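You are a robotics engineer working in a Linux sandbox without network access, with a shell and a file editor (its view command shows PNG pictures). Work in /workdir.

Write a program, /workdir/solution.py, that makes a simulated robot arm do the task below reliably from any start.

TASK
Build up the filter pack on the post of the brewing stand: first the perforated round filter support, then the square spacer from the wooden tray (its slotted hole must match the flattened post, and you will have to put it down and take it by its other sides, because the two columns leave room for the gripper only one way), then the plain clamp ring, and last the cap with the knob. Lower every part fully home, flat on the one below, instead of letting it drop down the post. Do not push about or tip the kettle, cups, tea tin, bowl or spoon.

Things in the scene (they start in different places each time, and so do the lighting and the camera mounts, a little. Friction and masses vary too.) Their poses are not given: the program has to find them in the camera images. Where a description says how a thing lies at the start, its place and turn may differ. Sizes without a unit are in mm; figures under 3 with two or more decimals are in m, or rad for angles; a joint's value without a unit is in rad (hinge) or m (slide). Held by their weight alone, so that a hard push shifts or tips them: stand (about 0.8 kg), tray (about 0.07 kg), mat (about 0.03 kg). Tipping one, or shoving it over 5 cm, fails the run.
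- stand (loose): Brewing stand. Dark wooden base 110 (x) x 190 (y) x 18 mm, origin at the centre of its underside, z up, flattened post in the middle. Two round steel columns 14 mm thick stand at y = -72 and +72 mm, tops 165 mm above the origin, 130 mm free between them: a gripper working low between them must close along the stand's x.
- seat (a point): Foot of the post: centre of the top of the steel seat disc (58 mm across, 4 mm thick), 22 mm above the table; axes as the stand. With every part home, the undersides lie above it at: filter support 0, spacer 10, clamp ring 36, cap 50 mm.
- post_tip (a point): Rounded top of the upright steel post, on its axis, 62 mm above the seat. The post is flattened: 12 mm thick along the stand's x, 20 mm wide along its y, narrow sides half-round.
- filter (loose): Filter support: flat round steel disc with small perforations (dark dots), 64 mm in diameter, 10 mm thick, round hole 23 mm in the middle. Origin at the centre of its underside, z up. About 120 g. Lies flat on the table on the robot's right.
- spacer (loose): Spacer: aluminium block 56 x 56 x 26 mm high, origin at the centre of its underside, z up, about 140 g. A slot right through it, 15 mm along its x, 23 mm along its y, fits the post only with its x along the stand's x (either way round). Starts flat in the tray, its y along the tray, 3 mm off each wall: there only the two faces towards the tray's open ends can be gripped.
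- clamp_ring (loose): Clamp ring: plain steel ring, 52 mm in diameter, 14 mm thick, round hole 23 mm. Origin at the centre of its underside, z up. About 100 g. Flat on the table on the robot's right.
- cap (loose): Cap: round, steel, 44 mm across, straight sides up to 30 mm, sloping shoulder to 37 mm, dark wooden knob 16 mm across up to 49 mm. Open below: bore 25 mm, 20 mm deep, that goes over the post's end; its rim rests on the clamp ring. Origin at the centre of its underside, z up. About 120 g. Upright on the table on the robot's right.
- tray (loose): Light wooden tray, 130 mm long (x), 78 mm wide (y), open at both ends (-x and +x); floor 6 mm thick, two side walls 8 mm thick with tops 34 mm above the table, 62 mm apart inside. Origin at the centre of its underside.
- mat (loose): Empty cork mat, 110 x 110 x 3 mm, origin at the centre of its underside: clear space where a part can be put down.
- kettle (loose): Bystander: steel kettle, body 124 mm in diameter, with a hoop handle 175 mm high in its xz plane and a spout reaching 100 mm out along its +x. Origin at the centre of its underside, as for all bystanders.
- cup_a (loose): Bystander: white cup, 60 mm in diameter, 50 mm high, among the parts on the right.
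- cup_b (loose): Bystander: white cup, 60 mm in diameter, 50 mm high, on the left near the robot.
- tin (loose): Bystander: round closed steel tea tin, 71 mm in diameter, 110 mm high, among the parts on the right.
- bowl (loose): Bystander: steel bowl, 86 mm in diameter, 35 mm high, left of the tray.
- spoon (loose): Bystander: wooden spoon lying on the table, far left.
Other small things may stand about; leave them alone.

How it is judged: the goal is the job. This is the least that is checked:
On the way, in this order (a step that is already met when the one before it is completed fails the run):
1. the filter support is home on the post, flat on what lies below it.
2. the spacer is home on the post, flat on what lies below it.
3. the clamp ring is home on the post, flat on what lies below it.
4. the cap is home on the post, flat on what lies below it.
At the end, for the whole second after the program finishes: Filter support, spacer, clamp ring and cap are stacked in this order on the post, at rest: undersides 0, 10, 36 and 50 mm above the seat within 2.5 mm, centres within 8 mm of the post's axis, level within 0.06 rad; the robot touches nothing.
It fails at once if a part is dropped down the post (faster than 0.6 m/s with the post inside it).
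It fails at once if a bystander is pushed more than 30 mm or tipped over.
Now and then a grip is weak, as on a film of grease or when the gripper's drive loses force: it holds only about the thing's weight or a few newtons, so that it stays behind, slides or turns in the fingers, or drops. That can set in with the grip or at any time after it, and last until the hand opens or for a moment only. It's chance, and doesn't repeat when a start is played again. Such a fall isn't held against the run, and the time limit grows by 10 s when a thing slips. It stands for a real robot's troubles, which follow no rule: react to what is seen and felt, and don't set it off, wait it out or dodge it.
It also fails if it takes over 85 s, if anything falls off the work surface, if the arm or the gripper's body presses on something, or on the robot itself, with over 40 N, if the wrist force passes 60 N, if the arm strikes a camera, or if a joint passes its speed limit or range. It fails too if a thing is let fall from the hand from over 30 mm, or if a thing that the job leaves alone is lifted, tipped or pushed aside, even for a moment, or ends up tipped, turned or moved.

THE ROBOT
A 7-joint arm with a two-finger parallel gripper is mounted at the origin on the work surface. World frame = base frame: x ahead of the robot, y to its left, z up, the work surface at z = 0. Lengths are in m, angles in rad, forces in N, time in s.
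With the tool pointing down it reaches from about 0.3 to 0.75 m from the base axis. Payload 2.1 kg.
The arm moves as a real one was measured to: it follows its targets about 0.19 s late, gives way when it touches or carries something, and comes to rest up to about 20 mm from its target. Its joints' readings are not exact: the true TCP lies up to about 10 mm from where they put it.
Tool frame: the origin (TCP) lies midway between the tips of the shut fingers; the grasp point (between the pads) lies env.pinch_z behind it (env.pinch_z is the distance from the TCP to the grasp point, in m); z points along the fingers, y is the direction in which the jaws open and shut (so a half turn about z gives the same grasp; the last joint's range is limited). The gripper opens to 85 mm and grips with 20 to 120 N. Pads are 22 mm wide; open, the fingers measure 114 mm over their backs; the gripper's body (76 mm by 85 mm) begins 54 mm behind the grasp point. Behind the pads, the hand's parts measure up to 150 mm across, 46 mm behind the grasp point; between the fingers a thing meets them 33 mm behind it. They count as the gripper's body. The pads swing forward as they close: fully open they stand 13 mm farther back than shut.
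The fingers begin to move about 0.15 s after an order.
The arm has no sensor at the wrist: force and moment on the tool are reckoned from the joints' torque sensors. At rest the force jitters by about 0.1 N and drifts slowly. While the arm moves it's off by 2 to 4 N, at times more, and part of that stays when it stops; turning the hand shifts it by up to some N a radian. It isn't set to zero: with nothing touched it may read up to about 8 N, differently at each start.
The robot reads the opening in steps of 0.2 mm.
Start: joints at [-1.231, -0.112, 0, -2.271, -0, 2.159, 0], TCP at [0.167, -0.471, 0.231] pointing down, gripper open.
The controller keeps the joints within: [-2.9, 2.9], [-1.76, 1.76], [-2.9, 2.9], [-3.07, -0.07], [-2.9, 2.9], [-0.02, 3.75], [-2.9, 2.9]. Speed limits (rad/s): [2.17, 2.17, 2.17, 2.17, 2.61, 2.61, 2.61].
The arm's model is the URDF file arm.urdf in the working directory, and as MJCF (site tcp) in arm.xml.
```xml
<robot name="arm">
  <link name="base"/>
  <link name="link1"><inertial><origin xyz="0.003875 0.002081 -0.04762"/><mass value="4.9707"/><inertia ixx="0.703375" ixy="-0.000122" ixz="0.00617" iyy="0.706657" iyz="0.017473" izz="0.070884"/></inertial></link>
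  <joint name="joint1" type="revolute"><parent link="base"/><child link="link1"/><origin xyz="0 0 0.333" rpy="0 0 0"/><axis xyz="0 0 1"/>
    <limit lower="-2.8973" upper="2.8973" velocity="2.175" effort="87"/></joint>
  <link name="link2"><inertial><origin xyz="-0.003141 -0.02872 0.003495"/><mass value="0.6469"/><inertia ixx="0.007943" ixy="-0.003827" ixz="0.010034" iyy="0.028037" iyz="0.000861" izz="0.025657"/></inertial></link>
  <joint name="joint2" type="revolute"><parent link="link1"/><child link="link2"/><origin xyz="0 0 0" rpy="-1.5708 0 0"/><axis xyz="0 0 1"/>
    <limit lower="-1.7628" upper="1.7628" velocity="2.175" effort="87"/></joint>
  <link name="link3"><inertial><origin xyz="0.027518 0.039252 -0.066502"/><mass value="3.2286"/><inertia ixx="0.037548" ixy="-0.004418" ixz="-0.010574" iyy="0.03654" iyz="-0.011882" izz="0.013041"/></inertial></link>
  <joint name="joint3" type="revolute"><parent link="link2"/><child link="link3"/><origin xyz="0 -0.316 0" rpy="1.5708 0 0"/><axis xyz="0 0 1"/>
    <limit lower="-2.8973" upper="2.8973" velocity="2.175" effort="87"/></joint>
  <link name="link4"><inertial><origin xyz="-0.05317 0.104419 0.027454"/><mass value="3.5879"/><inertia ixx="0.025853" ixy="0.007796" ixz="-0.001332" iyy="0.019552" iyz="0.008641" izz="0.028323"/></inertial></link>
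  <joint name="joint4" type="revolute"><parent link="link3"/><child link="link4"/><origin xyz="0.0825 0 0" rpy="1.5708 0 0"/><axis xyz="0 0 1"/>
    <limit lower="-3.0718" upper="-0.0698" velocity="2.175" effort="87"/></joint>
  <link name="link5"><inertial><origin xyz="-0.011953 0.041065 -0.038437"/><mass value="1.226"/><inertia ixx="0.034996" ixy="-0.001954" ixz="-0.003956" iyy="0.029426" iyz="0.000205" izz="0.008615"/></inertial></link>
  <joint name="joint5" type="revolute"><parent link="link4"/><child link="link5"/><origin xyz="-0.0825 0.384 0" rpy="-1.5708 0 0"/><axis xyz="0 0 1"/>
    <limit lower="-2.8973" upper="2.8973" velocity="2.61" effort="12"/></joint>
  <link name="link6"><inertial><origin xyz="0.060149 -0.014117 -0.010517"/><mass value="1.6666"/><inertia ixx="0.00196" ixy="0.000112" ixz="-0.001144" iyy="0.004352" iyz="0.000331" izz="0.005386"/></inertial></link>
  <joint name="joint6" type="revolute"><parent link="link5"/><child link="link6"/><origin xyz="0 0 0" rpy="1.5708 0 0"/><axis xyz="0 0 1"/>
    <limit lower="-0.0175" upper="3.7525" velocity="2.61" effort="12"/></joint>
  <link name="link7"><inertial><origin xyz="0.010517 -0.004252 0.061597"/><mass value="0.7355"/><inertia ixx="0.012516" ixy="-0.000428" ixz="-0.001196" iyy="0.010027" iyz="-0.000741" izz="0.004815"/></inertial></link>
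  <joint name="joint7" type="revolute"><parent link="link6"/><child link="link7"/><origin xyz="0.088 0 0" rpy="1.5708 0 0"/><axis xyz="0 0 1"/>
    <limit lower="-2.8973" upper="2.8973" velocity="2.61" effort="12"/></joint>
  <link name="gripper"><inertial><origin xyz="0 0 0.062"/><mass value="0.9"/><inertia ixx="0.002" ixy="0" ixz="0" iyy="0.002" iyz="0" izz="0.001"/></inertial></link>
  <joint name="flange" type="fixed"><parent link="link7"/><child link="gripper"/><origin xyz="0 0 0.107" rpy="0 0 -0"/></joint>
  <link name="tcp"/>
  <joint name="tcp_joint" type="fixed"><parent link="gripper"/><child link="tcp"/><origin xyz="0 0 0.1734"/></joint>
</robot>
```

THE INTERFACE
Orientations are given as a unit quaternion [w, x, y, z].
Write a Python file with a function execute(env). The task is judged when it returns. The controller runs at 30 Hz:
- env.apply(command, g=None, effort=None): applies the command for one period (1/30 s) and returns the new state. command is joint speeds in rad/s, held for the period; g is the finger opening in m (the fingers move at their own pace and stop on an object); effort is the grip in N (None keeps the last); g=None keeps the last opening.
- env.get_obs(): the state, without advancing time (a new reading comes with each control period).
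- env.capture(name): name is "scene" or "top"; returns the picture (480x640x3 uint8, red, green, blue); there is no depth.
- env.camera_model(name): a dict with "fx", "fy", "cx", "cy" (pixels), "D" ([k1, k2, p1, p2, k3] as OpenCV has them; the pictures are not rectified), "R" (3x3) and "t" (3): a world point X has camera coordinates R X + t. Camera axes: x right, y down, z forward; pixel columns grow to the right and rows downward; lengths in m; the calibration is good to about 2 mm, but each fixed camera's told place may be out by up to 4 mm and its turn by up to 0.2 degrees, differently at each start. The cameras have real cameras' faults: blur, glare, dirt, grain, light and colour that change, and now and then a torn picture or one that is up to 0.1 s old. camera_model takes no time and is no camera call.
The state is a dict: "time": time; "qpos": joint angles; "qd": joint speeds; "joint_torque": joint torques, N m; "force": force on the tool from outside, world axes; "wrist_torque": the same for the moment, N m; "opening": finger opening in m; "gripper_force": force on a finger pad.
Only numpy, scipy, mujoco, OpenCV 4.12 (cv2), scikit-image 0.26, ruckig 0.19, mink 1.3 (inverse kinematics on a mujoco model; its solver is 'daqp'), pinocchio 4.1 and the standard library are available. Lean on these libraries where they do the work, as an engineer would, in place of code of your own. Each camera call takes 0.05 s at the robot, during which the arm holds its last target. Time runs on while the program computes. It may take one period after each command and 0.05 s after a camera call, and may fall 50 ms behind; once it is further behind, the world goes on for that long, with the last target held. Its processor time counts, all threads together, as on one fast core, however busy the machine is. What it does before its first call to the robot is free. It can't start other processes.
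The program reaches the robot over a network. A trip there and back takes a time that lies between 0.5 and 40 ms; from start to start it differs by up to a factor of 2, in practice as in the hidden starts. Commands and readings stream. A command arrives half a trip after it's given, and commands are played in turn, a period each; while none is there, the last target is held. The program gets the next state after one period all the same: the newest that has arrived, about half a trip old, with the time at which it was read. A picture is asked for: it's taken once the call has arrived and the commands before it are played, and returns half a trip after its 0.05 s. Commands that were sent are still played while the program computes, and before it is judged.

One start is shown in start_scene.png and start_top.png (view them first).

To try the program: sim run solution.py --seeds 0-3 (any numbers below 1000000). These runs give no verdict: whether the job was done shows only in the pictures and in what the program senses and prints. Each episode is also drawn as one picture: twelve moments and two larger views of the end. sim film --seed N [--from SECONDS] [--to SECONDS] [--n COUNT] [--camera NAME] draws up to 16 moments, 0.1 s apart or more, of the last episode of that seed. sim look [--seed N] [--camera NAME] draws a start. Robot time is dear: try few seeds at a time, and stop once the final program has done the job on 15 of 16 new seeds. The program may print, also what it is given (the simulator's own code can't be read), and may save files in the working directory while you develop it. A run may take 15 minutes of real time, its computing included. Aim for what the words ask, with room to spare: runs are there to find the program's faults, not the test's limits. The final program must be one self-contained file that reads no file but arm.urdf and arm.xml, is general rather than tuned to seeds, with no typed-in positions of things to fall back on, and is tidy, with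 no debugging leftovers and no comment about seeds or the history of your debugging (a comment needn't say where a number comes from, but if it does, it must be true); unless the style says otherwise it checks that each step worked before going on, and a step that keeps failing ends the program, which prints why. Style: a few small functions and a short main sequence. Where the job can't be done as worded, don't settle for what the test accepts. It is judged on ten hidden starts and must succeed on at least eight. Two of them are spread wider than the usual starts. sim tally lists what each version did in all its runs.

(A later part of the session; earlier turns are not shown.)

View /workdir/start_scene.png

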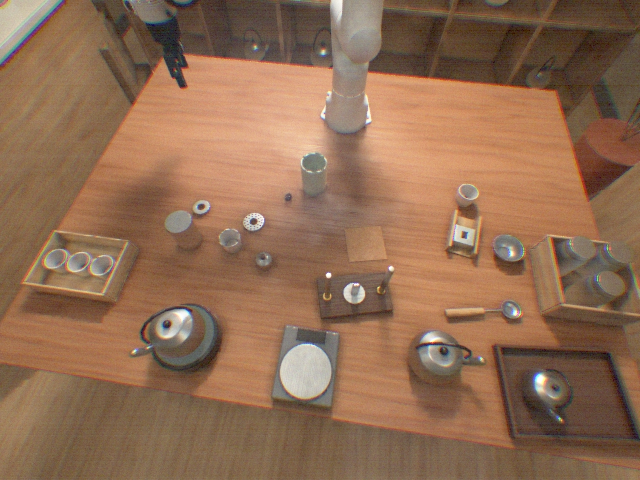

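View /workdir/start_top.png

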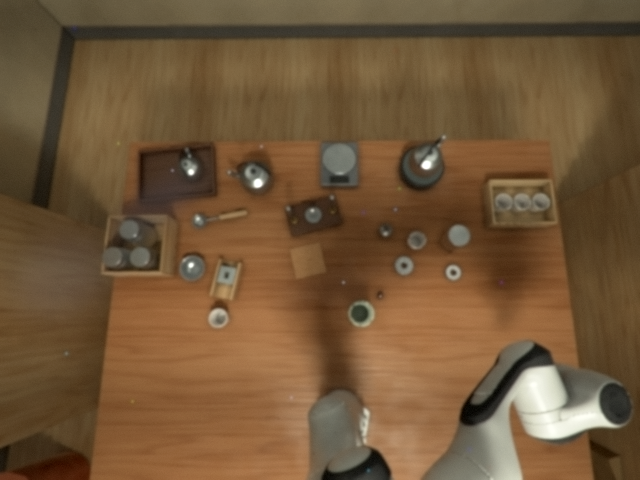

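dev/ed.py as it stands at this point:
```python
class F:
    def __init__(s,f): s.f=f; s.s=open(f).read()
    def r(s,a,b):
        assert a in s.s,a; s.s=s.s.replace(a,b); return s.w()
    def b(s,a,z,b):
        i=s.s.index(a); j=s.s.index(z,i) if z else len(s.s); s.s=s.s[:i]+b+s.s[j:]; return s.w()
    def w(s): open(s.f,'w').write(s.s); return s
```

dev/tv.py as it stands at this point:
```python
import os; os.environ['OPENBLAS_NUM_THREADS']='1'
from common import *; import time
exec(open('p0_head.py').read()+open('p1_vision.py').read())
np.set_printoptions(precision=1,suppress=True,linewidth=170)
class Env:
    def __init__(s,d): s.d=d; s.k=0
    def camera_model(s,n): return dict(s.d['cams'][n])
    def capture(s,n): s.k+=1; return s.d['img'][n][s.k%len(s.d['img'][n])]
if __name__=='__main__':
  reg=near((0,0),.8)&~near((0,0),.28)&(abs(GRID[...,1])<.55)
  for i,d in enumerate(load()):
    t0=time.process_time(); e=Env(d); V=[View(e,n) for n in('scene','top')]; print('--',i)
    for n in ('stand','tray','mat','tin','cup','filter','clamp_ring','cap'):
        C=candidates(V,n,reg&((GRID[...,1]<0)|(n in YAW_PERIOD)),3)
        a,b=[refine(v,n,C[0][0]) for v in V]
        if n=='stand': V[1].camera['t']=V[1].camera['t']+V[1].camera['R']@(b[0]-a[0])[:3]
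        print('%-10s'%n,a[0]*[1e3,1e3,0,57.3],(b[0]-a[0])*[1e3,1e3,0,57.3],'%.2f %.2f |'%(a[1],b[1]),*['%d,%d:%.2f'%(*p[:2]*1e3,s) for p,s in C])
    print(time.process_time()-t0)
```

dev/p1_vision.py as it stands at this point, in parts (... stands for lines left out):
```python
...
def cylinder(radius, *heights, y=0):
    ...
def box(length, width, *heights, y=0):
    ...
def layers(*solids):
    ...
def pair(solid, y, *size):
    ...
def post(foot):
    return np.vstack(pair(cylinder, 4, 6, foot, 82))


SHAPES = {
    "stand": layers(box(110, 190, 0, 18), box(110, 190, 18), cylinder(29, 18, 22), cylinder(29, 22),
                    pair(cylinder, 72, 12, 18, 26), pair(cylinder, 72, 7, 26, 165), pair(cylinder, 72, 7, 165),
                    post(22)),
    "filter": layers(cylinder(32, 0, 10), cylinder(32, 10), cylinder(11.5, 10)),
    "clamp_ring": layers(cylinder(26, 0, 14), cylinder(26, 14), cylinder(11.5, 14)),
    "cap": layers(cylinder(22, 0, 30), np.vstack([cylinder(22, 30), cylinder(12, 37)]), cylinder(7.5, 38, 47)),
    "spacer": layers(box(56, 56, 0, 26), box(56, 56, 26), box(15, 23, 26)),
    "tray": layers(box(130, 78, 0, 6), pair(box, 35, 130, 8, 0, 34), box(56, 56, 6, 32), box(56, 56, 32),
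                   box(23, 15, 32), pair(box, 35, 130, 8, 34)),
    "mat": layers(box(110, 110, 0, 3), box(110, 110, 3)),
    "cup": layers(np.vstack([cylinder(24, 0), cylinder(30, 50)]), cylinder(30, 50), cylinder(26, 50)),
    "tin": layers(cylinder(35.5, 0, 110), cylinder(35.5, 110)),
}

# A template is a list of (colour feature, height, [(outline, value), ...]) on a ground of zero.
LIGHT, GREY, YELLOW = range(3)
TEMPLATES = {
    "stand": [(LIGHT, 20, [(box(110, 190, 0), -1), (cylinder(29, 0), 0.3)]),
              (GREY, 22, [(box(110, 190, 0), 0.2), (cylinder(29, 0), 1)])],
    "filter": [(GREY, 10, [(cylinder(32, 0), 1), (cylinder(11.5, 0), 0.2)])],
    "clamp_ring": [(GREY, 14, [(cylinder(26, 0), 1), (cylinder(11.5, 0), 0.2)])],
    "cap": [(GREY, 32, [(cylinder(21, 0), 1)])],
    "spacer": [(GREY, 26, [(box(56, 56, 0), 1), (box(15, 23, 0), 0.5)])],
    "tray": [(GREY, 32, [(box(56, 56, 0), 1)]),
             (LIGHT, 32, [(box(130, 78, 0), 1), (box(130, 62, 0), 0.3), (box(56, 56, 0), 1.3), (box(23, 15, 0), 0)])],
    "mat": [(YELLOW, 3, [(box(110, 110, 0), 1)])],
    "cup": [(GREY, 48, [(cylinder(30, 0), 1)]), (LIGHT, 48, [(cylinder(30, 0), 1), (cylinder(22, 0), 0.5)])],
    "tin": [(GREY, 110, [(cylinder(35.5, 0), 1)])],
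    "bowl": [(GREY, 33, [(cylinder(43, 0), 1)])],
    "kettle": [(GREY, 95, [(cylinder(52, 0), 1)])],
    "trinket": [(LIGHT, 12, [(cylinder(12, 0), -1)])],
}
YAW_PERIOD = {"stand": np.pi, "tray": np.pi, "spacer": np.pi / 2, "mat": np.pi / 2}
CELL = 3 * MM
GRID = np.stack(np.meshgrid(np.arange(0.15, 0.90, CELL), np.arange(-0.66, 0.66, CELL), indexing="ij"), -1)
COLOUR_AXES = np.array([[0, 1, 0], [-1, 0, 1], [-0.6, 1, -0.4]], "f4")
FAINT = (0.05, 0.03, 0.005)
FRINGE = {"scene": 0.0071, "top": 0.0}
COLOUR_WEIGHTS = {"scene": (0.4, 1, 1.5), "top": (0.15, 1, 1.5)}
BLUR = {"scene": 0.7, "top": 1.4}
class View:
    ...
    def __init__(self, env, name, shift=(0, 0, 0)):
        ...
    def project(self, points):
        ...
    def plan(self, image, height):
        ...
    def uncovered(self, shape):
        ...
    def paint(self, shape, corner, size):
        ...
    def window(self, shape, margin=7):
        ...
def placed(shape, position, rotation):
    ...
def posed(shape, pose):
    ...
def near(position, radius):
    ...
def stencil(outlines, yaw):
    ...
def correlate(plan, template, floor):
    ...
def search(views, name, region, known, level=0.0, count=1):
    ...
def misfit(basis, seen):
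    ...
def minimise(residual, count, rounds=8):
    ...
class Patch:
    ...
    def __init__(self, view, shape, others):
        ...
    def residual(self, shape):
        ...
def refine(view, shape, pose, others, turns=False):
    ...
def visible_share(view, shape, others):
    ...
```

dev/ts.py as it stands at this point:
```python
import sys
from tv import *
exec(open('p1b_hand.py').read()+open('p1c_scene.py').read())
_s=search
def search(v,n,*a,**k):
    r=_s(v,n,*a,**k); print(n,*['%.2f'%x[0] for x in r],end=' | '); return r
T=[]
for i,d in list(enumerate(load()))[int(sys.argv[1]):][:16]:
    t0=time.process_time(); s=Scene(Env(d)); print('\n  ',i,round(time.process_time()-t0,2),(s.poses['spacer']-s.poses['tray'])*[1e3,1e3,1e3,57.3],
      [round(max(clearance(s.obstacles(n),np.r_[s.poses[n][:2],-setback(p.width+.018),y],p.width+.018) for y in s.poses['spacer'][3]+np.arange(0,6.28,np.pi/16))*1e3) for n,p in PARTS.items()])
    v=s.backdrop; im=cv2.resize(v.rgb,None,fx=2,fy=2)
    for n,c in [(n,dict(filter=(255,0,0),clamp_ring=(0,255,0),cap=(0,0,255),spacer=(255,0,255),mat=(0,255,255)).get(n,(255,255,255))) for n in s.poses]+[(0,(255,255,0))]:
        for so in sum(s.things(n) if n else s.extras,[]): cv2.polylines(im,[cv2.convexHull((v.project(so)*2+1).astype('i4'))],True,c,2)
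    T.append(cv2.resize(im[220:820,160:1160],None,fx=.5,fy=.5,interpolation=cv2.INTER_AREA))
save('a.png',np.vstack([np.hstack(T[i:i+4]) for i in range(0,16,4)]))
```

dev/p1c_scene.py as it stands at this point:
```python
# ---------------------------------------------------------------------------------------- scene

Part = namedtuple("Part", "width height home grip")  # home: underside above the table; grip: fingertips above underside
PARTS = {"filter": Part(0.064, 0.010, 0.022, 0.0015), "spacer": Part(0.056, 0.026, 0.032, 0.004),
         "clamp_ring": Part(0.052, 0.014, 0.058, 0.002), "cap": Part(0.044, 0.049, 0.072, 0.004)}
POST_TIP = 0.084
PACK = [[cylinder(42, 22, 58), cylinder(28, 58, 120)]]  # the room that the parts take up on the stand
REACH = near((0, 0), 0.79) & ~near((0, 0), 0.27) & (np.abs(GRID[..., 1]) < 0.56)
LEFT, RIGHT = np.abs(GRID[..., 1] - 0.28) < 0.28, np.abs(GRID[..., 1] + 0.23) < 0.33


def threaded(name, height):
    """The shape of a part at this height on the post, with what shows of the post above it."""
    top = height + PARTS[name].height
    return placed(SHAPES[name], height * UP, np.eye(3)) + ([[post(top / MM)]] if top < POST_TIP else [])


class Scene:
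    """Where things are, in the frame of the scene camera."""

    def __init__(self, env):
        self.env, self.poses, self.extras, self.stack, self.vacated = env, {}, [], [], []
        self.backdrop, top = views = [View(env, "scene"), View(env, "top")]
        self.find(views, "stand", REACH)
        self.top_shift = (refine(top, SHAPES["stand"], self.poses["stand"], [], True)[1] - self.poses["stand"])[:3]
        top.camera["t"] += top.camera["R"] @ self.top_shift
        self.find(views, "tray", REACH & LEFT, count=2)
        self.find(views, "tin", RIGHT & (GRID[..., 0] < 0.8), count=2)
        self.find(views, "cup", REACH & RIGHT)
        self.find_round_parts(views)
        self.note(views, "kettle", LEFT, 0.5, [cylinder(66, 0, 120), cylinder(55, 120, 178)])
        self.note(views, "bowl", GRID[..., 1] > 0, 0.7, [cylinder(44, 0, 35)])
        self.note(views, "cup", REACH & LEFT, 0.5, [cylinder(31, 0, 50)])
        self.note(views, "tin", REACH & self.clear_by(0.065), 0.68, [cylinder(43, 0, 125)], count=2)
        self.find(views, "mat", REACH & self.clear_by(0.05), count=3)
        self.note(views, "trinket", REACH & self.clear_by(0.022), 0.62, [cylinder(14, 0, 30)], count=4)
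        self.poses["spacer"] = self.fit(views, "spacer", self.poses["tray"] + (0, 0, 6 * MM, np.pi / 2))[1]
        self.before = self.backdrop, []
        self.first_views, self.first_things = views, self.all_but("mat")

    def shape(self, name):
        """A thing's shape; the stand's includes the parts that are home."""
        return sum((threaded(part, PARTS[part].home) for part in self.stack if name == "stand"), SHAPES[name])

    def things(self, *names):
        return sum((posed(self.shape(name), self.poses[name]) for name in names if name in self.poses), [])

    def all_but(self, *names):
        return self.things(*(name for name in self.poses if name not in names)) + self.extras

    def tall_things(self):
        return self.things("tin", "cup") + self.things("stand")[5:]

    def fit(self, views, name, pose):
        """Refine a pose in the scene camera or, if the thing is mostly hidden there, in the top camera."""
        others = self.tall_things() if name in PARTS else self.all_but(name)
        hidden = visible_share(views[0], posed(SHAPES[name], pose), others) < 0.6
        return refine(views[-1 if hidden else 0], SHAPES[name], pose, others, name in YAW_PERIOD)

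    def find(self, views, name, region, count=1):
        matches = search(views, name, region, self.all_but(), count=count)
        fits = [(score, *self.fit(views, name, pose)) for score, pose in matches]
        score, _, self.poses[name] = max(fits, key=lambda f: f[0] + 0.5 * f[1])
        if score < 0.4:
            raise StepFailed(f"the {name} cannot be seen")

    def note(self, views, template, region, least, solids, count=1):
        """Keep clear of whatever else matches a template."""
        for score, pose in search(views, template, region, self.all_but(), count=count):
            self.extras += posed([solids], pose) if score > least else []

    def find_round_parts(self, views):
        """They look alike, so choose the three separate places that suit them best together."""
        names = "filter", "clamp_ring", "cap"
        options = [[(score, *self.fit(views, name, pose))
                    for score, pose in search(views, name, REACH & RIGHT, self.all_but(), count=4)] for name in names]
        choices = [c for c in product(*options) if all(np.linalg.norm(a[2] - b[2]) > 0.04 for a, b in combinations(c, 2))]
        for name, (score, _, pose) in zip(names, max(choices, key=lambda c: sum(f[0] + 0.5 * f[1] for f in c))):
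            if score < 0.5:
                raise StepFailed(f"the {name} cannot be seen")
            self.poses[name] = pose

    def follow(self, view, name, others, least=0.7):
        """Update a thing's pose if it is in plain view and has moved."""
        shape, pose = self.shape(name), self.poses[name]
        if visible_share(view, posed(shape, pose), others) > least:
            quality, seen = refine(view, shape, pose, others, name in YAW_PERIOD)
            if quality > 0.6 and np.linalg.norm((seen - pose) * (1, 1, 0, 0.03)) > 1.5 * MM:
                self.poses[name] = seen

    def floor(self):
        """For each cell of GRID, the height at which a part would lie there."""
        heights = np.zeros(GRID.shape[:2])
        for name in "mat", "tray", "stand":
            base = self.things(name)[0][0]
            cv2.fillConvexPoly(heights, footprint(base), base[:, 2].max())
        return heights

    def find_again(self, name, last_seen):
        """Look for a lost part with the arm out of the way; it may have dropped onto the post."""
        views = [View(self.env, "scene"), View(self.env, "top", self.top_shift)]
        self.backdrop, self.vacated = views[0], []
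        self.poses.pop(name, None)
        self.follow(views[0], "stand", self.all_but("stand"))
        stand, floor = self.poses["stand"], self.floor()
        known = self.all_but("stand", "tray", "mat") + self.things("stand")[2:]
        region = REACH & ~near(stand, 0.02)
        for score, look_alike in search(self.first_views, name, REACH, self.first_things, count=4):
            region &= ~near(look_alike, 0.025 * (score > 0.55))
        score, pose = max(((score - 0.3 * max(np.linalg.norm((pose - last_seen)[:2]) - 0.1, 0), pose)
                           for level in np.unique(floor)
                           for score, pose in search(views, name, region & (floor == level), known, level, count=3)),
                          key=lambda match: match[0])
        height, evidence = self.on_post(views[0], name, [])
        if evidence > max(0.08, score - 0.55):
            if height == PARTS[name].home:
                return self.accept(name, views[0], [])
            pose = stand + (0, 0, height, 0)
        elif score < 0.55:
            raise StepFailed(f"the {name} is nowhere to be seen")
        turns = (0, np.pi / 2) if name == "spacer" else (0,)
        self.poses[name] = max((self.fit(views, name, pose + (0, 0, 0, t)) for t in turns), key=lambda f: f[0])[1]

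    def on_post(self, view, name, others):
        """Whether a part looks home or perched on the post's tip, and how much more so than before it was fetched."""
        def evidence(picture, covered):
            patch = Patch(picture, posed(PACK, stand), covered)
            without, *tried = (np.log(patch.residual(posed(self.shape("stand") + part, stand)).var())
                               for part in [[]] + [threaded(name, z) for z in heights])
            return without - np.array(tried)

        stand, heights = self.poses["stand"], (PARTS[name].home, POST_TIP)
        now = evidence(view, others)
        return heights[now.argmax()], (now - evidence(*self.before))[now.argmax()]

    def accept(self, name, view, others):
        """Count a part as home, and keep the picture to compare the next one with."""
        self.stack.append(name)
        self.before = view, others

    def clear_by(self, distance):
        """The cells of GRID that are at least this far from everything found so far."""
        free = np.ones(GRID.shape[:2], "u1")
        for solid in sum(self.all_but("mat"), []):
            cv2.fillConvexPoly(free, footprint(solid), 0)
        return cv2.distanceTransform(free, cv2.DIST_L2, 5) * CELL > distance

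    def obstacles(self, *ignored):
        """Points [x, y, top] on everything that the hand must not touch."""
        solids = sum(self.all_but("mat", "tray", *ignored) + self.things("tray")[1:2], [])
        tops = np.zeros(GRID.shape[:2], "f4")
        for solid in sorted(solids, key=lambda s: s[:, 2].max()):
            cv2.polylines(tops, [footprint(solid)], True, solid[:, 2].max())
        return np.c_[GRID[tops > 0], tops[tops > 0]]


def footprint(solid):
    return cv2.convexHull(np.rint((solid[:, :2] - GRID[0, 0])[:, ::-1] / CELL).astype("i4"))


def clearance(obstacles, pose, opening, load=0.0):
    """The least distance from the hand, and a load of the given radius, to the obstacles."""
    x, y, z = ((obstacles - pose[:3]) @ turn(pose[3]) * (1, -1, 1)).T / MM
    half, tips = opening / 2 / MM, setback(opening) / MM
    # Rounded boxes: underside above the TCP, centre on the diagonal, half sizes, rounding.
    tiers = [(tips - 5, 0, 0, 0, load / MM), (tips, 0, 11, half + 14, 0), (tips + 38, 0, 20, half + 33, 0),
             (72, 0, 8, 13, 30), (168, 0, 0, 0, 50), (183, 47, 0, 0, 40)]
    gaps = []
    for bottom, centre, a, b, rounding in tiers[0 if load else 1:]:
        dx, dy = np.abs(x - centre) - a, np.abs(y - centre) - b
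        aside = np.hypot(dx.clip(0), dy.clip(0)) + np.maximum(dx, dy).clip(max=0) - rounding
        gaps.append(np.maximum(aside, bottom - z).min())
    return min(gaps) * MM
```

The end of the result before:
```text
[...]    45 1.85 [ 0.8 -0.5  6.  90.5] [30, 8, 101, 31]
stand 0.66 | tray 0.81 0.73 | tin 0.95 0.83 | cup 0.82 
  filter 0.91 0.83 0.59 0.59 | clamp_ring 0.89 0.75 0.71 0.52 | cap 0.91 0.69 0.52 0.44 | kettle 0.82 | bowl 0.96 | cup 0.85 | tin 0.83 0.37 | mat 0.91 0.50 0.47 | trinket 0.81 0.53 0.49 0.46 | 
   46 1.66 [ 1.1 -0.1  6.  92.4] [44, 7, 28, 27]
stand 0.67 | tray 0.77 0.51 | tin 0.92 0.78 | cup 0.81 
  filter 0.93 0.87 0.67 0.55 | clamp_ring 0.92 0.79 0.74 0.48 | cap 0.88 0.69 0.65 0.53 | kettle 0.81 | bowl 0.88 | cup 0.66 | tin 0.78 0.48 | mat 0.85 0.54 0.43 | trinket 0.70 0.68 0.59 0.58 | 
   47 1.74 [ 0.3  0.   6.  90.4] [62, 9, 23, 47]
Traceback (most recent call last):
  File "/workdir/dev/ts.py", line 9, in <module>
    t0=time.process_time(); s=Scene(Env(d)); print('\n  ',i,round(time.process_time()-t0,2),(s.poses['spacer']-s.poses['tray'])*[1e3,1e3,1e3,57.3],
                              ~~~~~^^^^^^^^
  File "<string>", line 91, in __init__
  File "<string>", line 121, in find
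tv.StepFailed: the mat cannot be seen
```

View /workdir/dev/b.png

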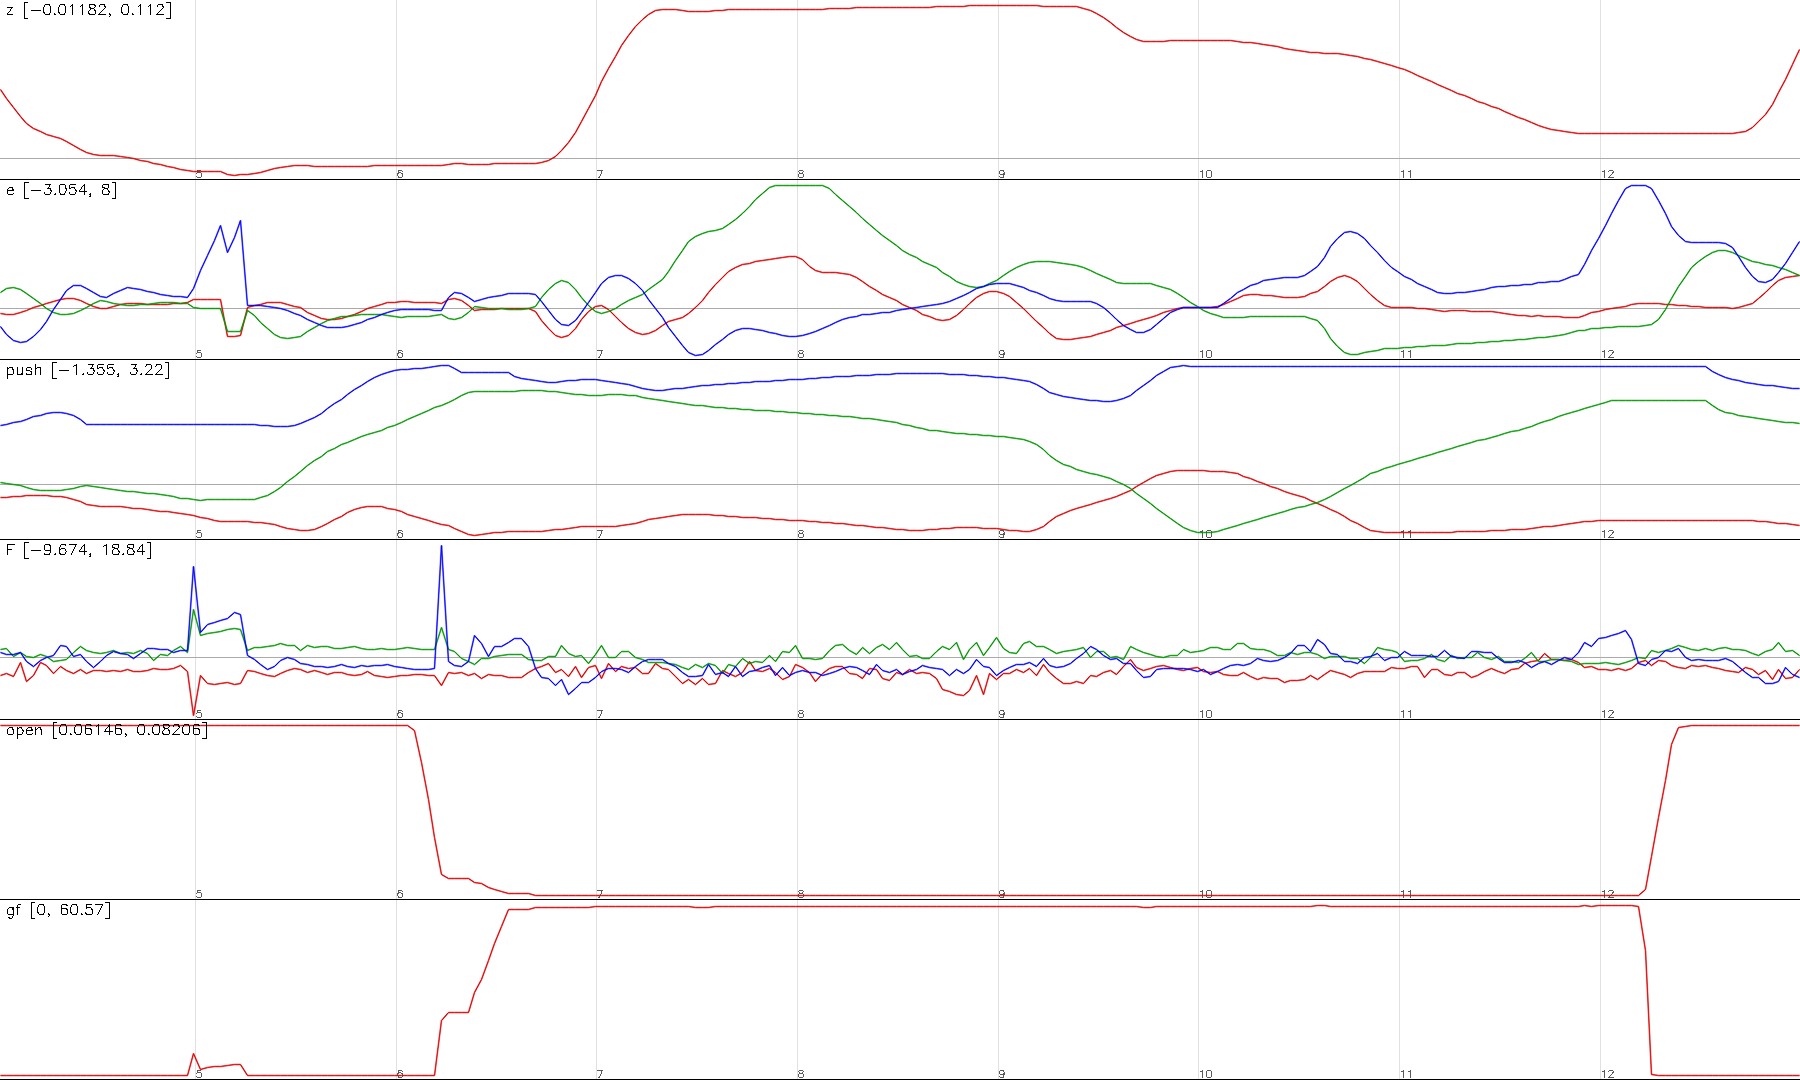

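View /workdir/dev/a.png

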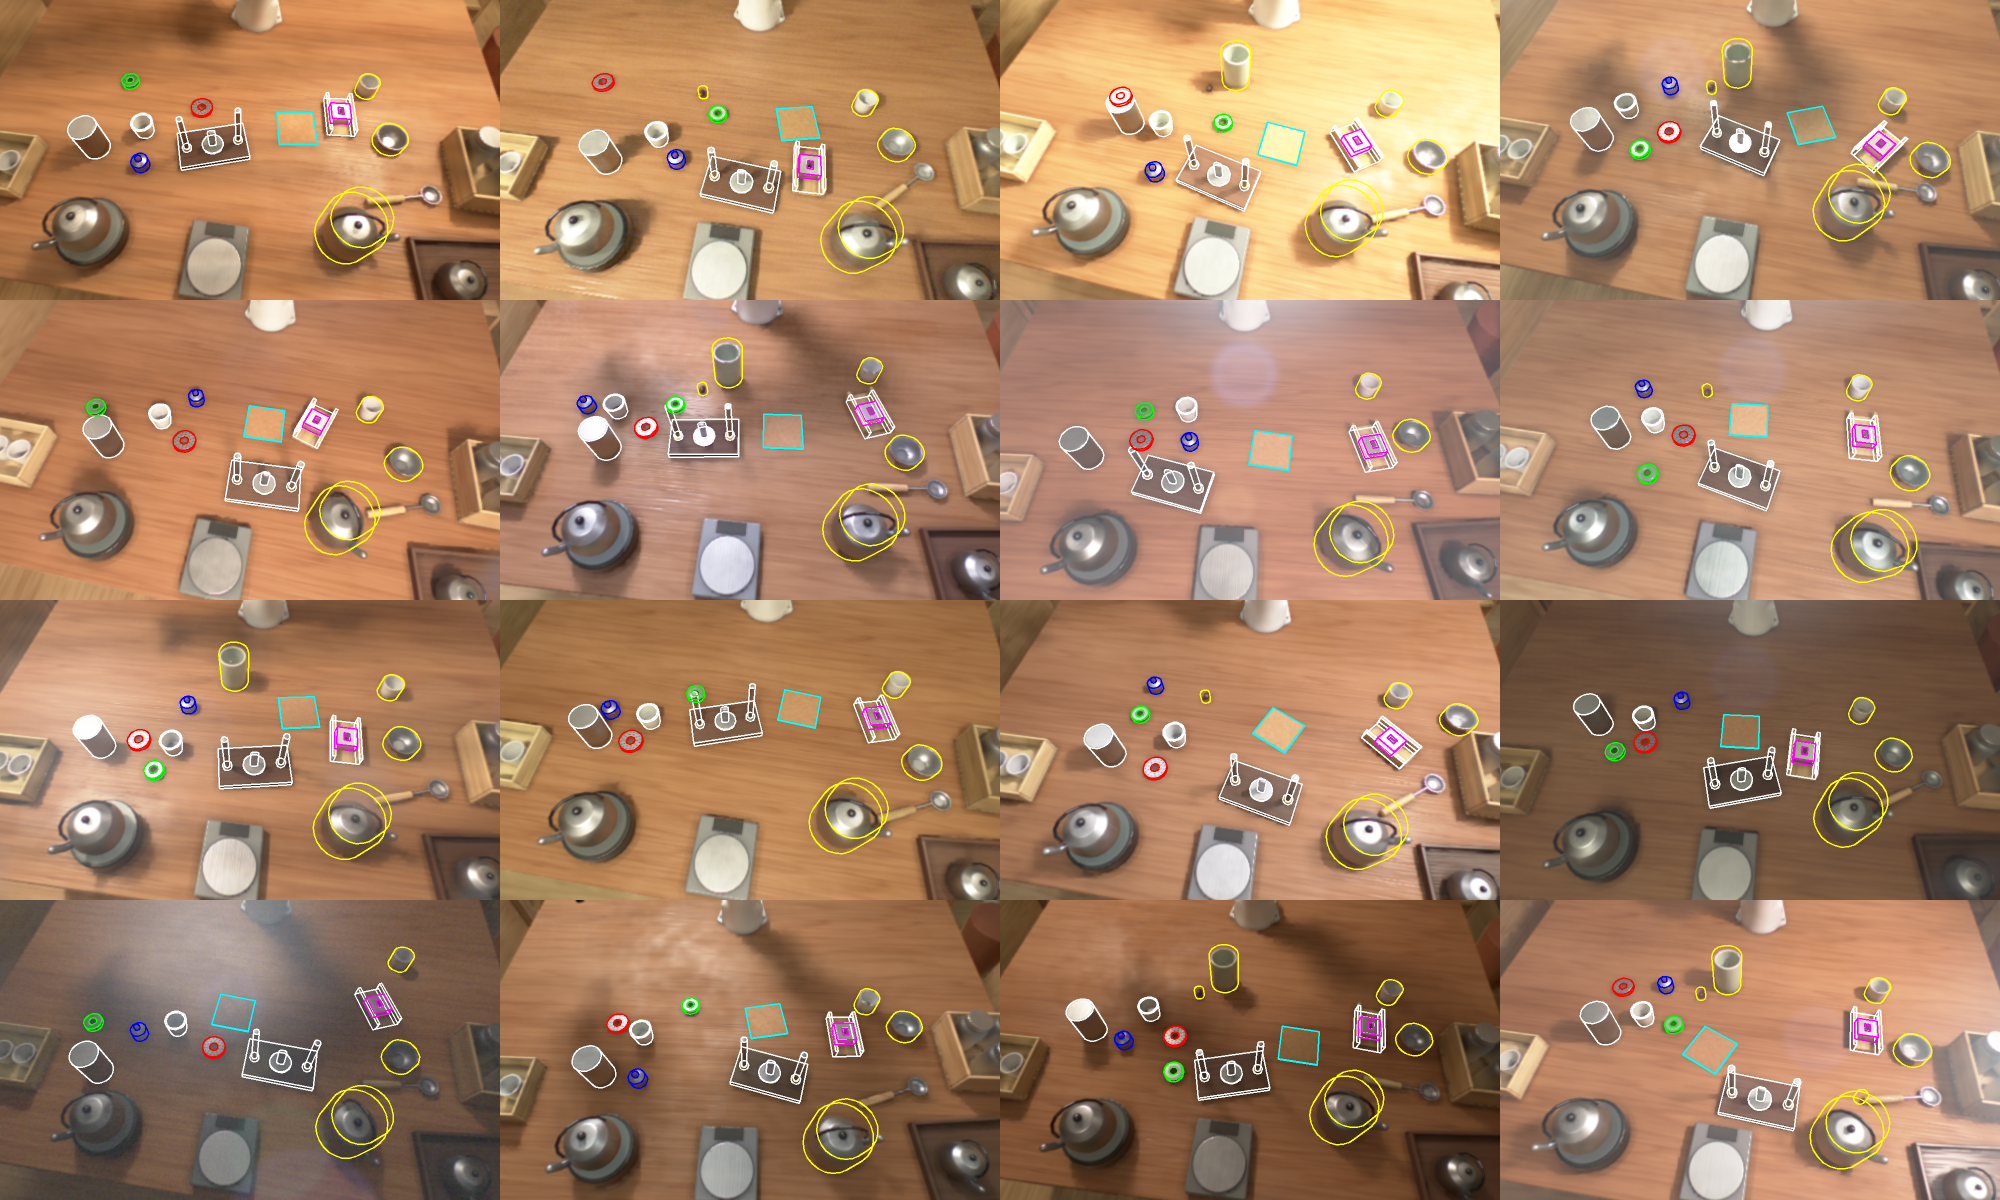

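```bash
cd /workdir/dev; python - <<'E'
from ed import F
F('p1_vision.py').r('"mat": [(YELLOW, 3, [(box(110, 110, 0), 1)])]','"mat": [(YELLOW, 3, [(box(110, 110, 0), 1)]), (LIGHT, 3, [(box(110, 110, 0), 1)])]')
E
cat > tm.py <<'E'
from tv import *
exec(open('p1b_hand.py').read()+open('p1c_scene.py').read().replace("        score, _, self.poses[name] =","        print(name,*['%.2f/%.2f'%f[:2] for f in fits],end=' | ')\n        score, _, self.poses[name] =").replace("        for name, (score, _, pose) in zip","        print('parts %.2f'%np.diff(sorted(sum(f[0]+.5*f[1] for f in c) for c in choices))[-1],end=' | ')\n        for name, (score, _, pose) in zip"))
for i,d in enumerate(load()):
    try: Scene(Env(d))
    except StepFailed as e: print(e,end='')
    print(i)
E
python tm.py & python ts.py 16 >/dev/null; wait
```

View /workdir/dev/a.png

```text
stand 0.79/0.72 | tray 0.77/0.71 0.51/0.59 | tin 0.94/0.90 0.51/0.49 | cup 0.81/0.87 | parts 0.43 | mat 0.66/0.53 0.38/0.34 0.37/0.35 | 0
stand 0.69/0.87 | tray 0.75/0.82 0.53/0.61 | tin 0.94/0.94 0.80/0.61 | cup 0.84/0.89 | parts 0.35 | mat 0.85/0.90 0.44/0.62 0.43/0.63 | 1
stand 0.76/0.91 | tray 0.68/0.79 0.54/0.82 | tin 0.84/0.85 0.75/0.69 | cup 0.76/0.86 | parts 0.34 | mat 0.80/0.88 0.37/0.55 0.33/0.45 | 2
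stand 0.75/0.89 | tray 0.70/0.73 0.58/0.77 | tin 0.93/0.93 0.76/0.47 | cup 0.73/0.77 | parts 0.32 | mat 0.56/0.66 0.33/0.41 0.31/0.23 | 3
stand 0.66/0.67 | tray 0.69/0.76 0.51/0.68 | tin 0.91/0.87 0.79/0.55 | cup 0.80/0.79 | parts 0.40 | mat 0.81/0.58 0.38/0.35 0.34/0.30 | 4
stand 0.78/0.86 | tray 0.78/0.74 0.58/0.80 | tin 0.95/0.96 0.82/0.58 | cup 0.70/0.86 | parts 0.42 | mat 0.30/0.35 0.28/0.04 0.27/0.39 | the mat cannot be seen5
stand 0.67/0.81 | tray 0.81/0.85 0.55/0.68 | tin 0.93/0.90 0.57/0.34 | cup 0.87/0.89 | parts 0.41 | mat 0.63/0.42 0.36/0.13 0.34/0.05 | 6
stand 0.73/0.88 | tray 0.81/0.85 0.68/0.71 | tin 0.92/0.94 0.46/0.49 | cup 0.80/0.88 | parts 0.38 | mat 0.88/0.75 0.43/0.53 0.41/0.56 | 7
stand 0.76/0.83 | tray 0.71/0.76 0.50/0.57 | tin 0.89/0.87 0.77/0.58 | cup 0.82/0.82 | parts 0.30 | mat 0.90/0.90 0.47/0.40 0.43/0.52 | 8
stand 0.64/0.89 | tray 0.81/0.87 0.74/0.84 | tin 0.91/0.89 0.55/0.61 | cup 0.88/0.92 | parts 0.47 | mat 0.88/0.84 0.43/0.51 0.43/0.30 | 9
stand 0.76/0.85 | tray 0.79/0.76 0.54/0.66 | tin 0.94/0.93 0.80/0.60 | cup 0.84/0.88 | parts 0.46 | mat 0.89/0.83 0.42/0.54 0.41/0.53 | 10
stand 0.67/0.91 | tray 0.83/0.87 0.66/0.85 | tin 0.93/0.96 0.55/0.33 | cup 0.84/0.82 | parts 0.45 | mat 0.59/0.57 0.43/0.35 0.40/0.52 | 11
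stand 0.70/0.83 | tray 0.85/0.88 0.71/0.75 | tin 0.93/0.95 0.78/0.64 | cup 0.76/0.90 | parts 0.32 | mat 0.88/0.85 0.43/0.59 0.41/0.62 | 12
stand 0.72/0.88 | tray 0.81/0.84 0.54/0.83 | tin 0.93/0.95 0.57/0.33 | cup 0.85/0.86 | parts 0.47 | mat 0.90/0.91 0.46/0.59 0.42/0.55 | 13
stand 0.73/0.76 | tray 0.76/0.79 0.69/0.73 | tin 0.90/0.74 0.50/0.52 | cup 0.78/0.85 | parts 0.35 | mat 0.81/0.51 0.41/0.30 0.39/0.23 | 14
stand 0.75/0.86 | tray 0.81/0.88 0.65/0.78 | tin 0.92/0.95 0.80/0.67 | cup 0.78/0.84 | parts 0.39 | mat 0.82/0.80 0.44/0.16 0.41/0.48 | 15
stand 0.78/0.89 | tray 0.80/0.80 0.62/0.74 | tin 0.87/0.88 0.82/0.66 | cup 0.80/0.90 | parts 0.18 | mat 0.81/0.89 0.44/0.21 0.42/0.53 | 16
stand 0.68/0.84 | tray 0.76/0.87 0.59/0.72 | tin 0.92/0.96 0.81/0.63 | cup 0.92/0.91 | parts 0.44 | mat 0.83/0.52 0.46/0.42 0.41/0.47 | 17
stand 0.71/0.78 | tray 0.74/0.80 0.54/0.51 | tin 0.94/0.83 0.75/0.55 | cup 0.86/0.82 | parts 0.38 | mat 0.79/0.52 0.40/0.32 0.35/0.46 | 18
stand 0.69/0.76 | tray 0.78/0.82 0.68/0.80 | tin 0.92/0.89 0.84/0.78 | cup 0.82/0.88 | parts 0.15 | mat 0.82/0.76 0.44/0.49 0.44/0.53 | 19
stand 0.68/0.87 | tray 0.72/0.82 0.60/0.81 | tin 0.91/0.93 0.49/0.62 | cup 0.77/0.75 | parts 0.43 | mat 0.85/0.91 0.43/0.59 0.41/0.55 | 20
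stand 0.69/0.85 | tray 0.83/0.86 0.67/0.80 | tin 0.90/0.93 0.81/0.65 | cup 0.78/0.78 | parts 0.42 | mat 0.84/0.85 0.41/0.44 0.39/0.71 | 21
stand 0.75/0.90 | tray 0.71/0.86 0.56/0.76 | tin 0.83/0.78 0.53/0.57 | cup 0.76/0.93 | parts 0.39 | mat 0.80/0.81 0.40/0.57 0.37/0.46 | 22
stand 0.67/0.87 | tray 0.77/0.85 0.64/0.75 | tin 0.96/0.97 0.79/0.71 | cup 0.86/0.91 | parts 0.40 | mat 0.77/0.66 0.39/0.50 0.39/0.45 | 23
stand 0.68/0.90 | tray 0.87/0.92 0.68/0.78 | tin 0.94/0.95 0.43/0.48 | cup 0.85/0.94 | parts 0.40 | mat 0.91/0.89 0.46/0.51 0.42/0.55 | 24
stand 0.62/0.75 | tray 0.82/0.87 0.71/0.79 | tin 0.92/0.91 0.51/0.33 | cup 0.67/0.74 | parts 0.45 | mat 0.86/0.83 0.46/0.56 0.45/0.34 | 25
stand 0.71/0.83 | tray 0.78/0.84 0.69/0.76 | tin 0.88/0.94 0.78/0.65 | cup 0.76/0.92 | parts 0.41 | mat 0.85/0.93 0.50/0.68 0.44/0.62 | 26
stand 0.64/0.86 | tray 0.75/0.88 0.67/0.82 | tin 0.85/0.85 0.83/0.78 | cup 0.76/0.84 | parts 0.35 | mat 0.51/0.86 0.42/0.65 0.38/0.49 | 27
stand 0.74/0.89 | tray 0.77/0.87 0.67/0.71 | tin 0.94/0.94 0.78/0.77 | cup 0.79/0.87 | parts 0.34 | mat 0.79/0.78 0.41/0.57 0.39/0.52 | 28
stand 0.68/0.79 | tray 0.80/0.81 0.64/0.81 | tin 0.96/0.95 0.49/0.29 | cup 0.80/0.85 | parts 0.39 | mat 0.59/0.76 0.42/0.45 0.37/0.28 | 29
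stand 0.65/0.88 | tray 0.72/0.76 0.60/0.78 | tin 0.91/0.93 0.70/0.71 | cup 0.78/0.85 | parts 0.37 | mat 0.87/0.86 0.45/0.55 0.42/0.54 | 30
stand 0.74/0.89 | tray 0.81/0.89 0.66/0.79 | tin 0.92/0.93 0.78/0.85 | cup 0.77/0.88 | parts 0.27 | mat 0.64/0.69 0.35/0.41 0.34/0.36 | 31
stand 0.74/0.87 | tray 0.77/0.87 0.50/0.71 | tin 0.91/0.96 0.75/0.52 | cup 0.79/0.88 | parts 0.39 | mat 0.69/0.59 0.37/0.29 0.37/0.46 | 32
stand 0.66/0.85 | tray 0.77/0.83 0.65/0.72 | tin 0.87/0.94 0.54/0.30 | cup 0.76/0.87 | parts 0.37 | mat 0.83/0.73 0.37/0.43 0.32/0.45 | 33
stand 0.70/0.87 | tray 0.59/0.78 0.49/0.63 | tin 0.92/0.91 0.75/0.62 | cup 0.76/0.84 | parts 0.41 | mat 0.80/0.91 0.40/0.45 0.39/0.50 | 34
stand 0.70/0.87 | tray 0.79/0.82 0.69/0.81 | tin 0.94/0.94 0.83/0.71 | cup 0.88/0.86 | parts 0.43 | mat 0.81/0.77 0.42/0.50 0.39/0.34 | 35
stand 0.59/0.88 | tray 0.75/0.87 0.67/0.73 | tin 0.87/0.93 0.47/0.63 | cup 0.77/0.90 | parts 0.43 | mat 0.83/0.85 0.46/0.48 0.43/0.54 | 36
stand 0.64/0.75 | tray 0.84/0.85 0.69/0.84 | tin 0.93/0.91 0.79/0.68 | cup 0.84/0.79 | parts 0.27 | mat 0.70/0.66 0.39/0.42 0.38/0.26 | 37
stand 0.73/0.75 | tray 0.74/0.84 0.64/0.76 | tin 0.89/0.94 0.76/0.42 | cup 0.81/0.91 | parts 0.33 | mat 0.84/0.91 0.44/0.57 0.40/0.62 | 38
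stand 0.74/0.87 | tray 0.80/0.82 0.65/0.78 | tin 0.90/0.94 0.50/0.36 | cup 0.80/0.92 | parts 0.42 | mat 0.81/0.84 0.42/0.50 0.37/0.52 | 39
stand 0.79/0.86 | tray 0.84/0.88 0.65/0.78 | tin 0.88/0.90 0.80/0.60 | cup 0.72/0.85 | parts 0.33 | mat 0.71/0.81 0.38/0.08 0.35/0.48 | 40
stand 0.63/0.69 | tray 0.78/0.90 0.68/0.79 | tin 0.91/0.91 0.48/0.22 | cup 0.78/0.94 | parts 0.41 | mat 0.78/0.88 0.43/0.61 0.37/0.64 | 41
stand 0.67/0.86 | tray 0.73/0.83 0.52/0.62 | tin 0.89/0.96 0.45/0.63 | cup 0.82/0.88 | parts 0.42 | mat 0.73/0.89 0.44/0.57 0.42/0.29 | 42
stand 0.69/0.89 | tray 0.83/0.88 0.67/0.78 | tin 0.89/0.93 0.76/0.45 | cup 0.73/0.77 | parts 0.40 | mat 0.82/0.85 0.46/0.59 0.44/0.36 | 43
stand 0.59/0.54 | tray 0.77/0.60 0.62/0.66 | tin 0.87/0.75 0.51/0.57 | cup 0.78/0.60 | parts 0.24 | mat 0.49/0.23 0.36/0.31 0.29/0.12 | 44
stand 0.74/0.88 | tray 0.88/0.90 0.68/0.77 | tin 0.95/0.96 0.49/0.62 | cup 0.86/0.87 | parts 0.36 | mat 0.82/0.65 0.44/0.39 0.41/0.48 | 45
stand 0.66/0.88 | tray 0.81/0.81 0.73/0.81 | tin 0.95/0.94 0.83/0.66 | cup 0.82/0.76 | parts 0.39 | mat 0.89/0.89 0.44/0.31 0.39/0.55 | 46
stand 0.67/0.84 | tray 0.77/0.78 0.51/0.74 | tin 0.92/0.92 0.78/0.60 | cup 0.81/0.84 | parts 0.29 | mat 0.78/0.82 0.40/0.42 0.37/0.50 | 47
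```

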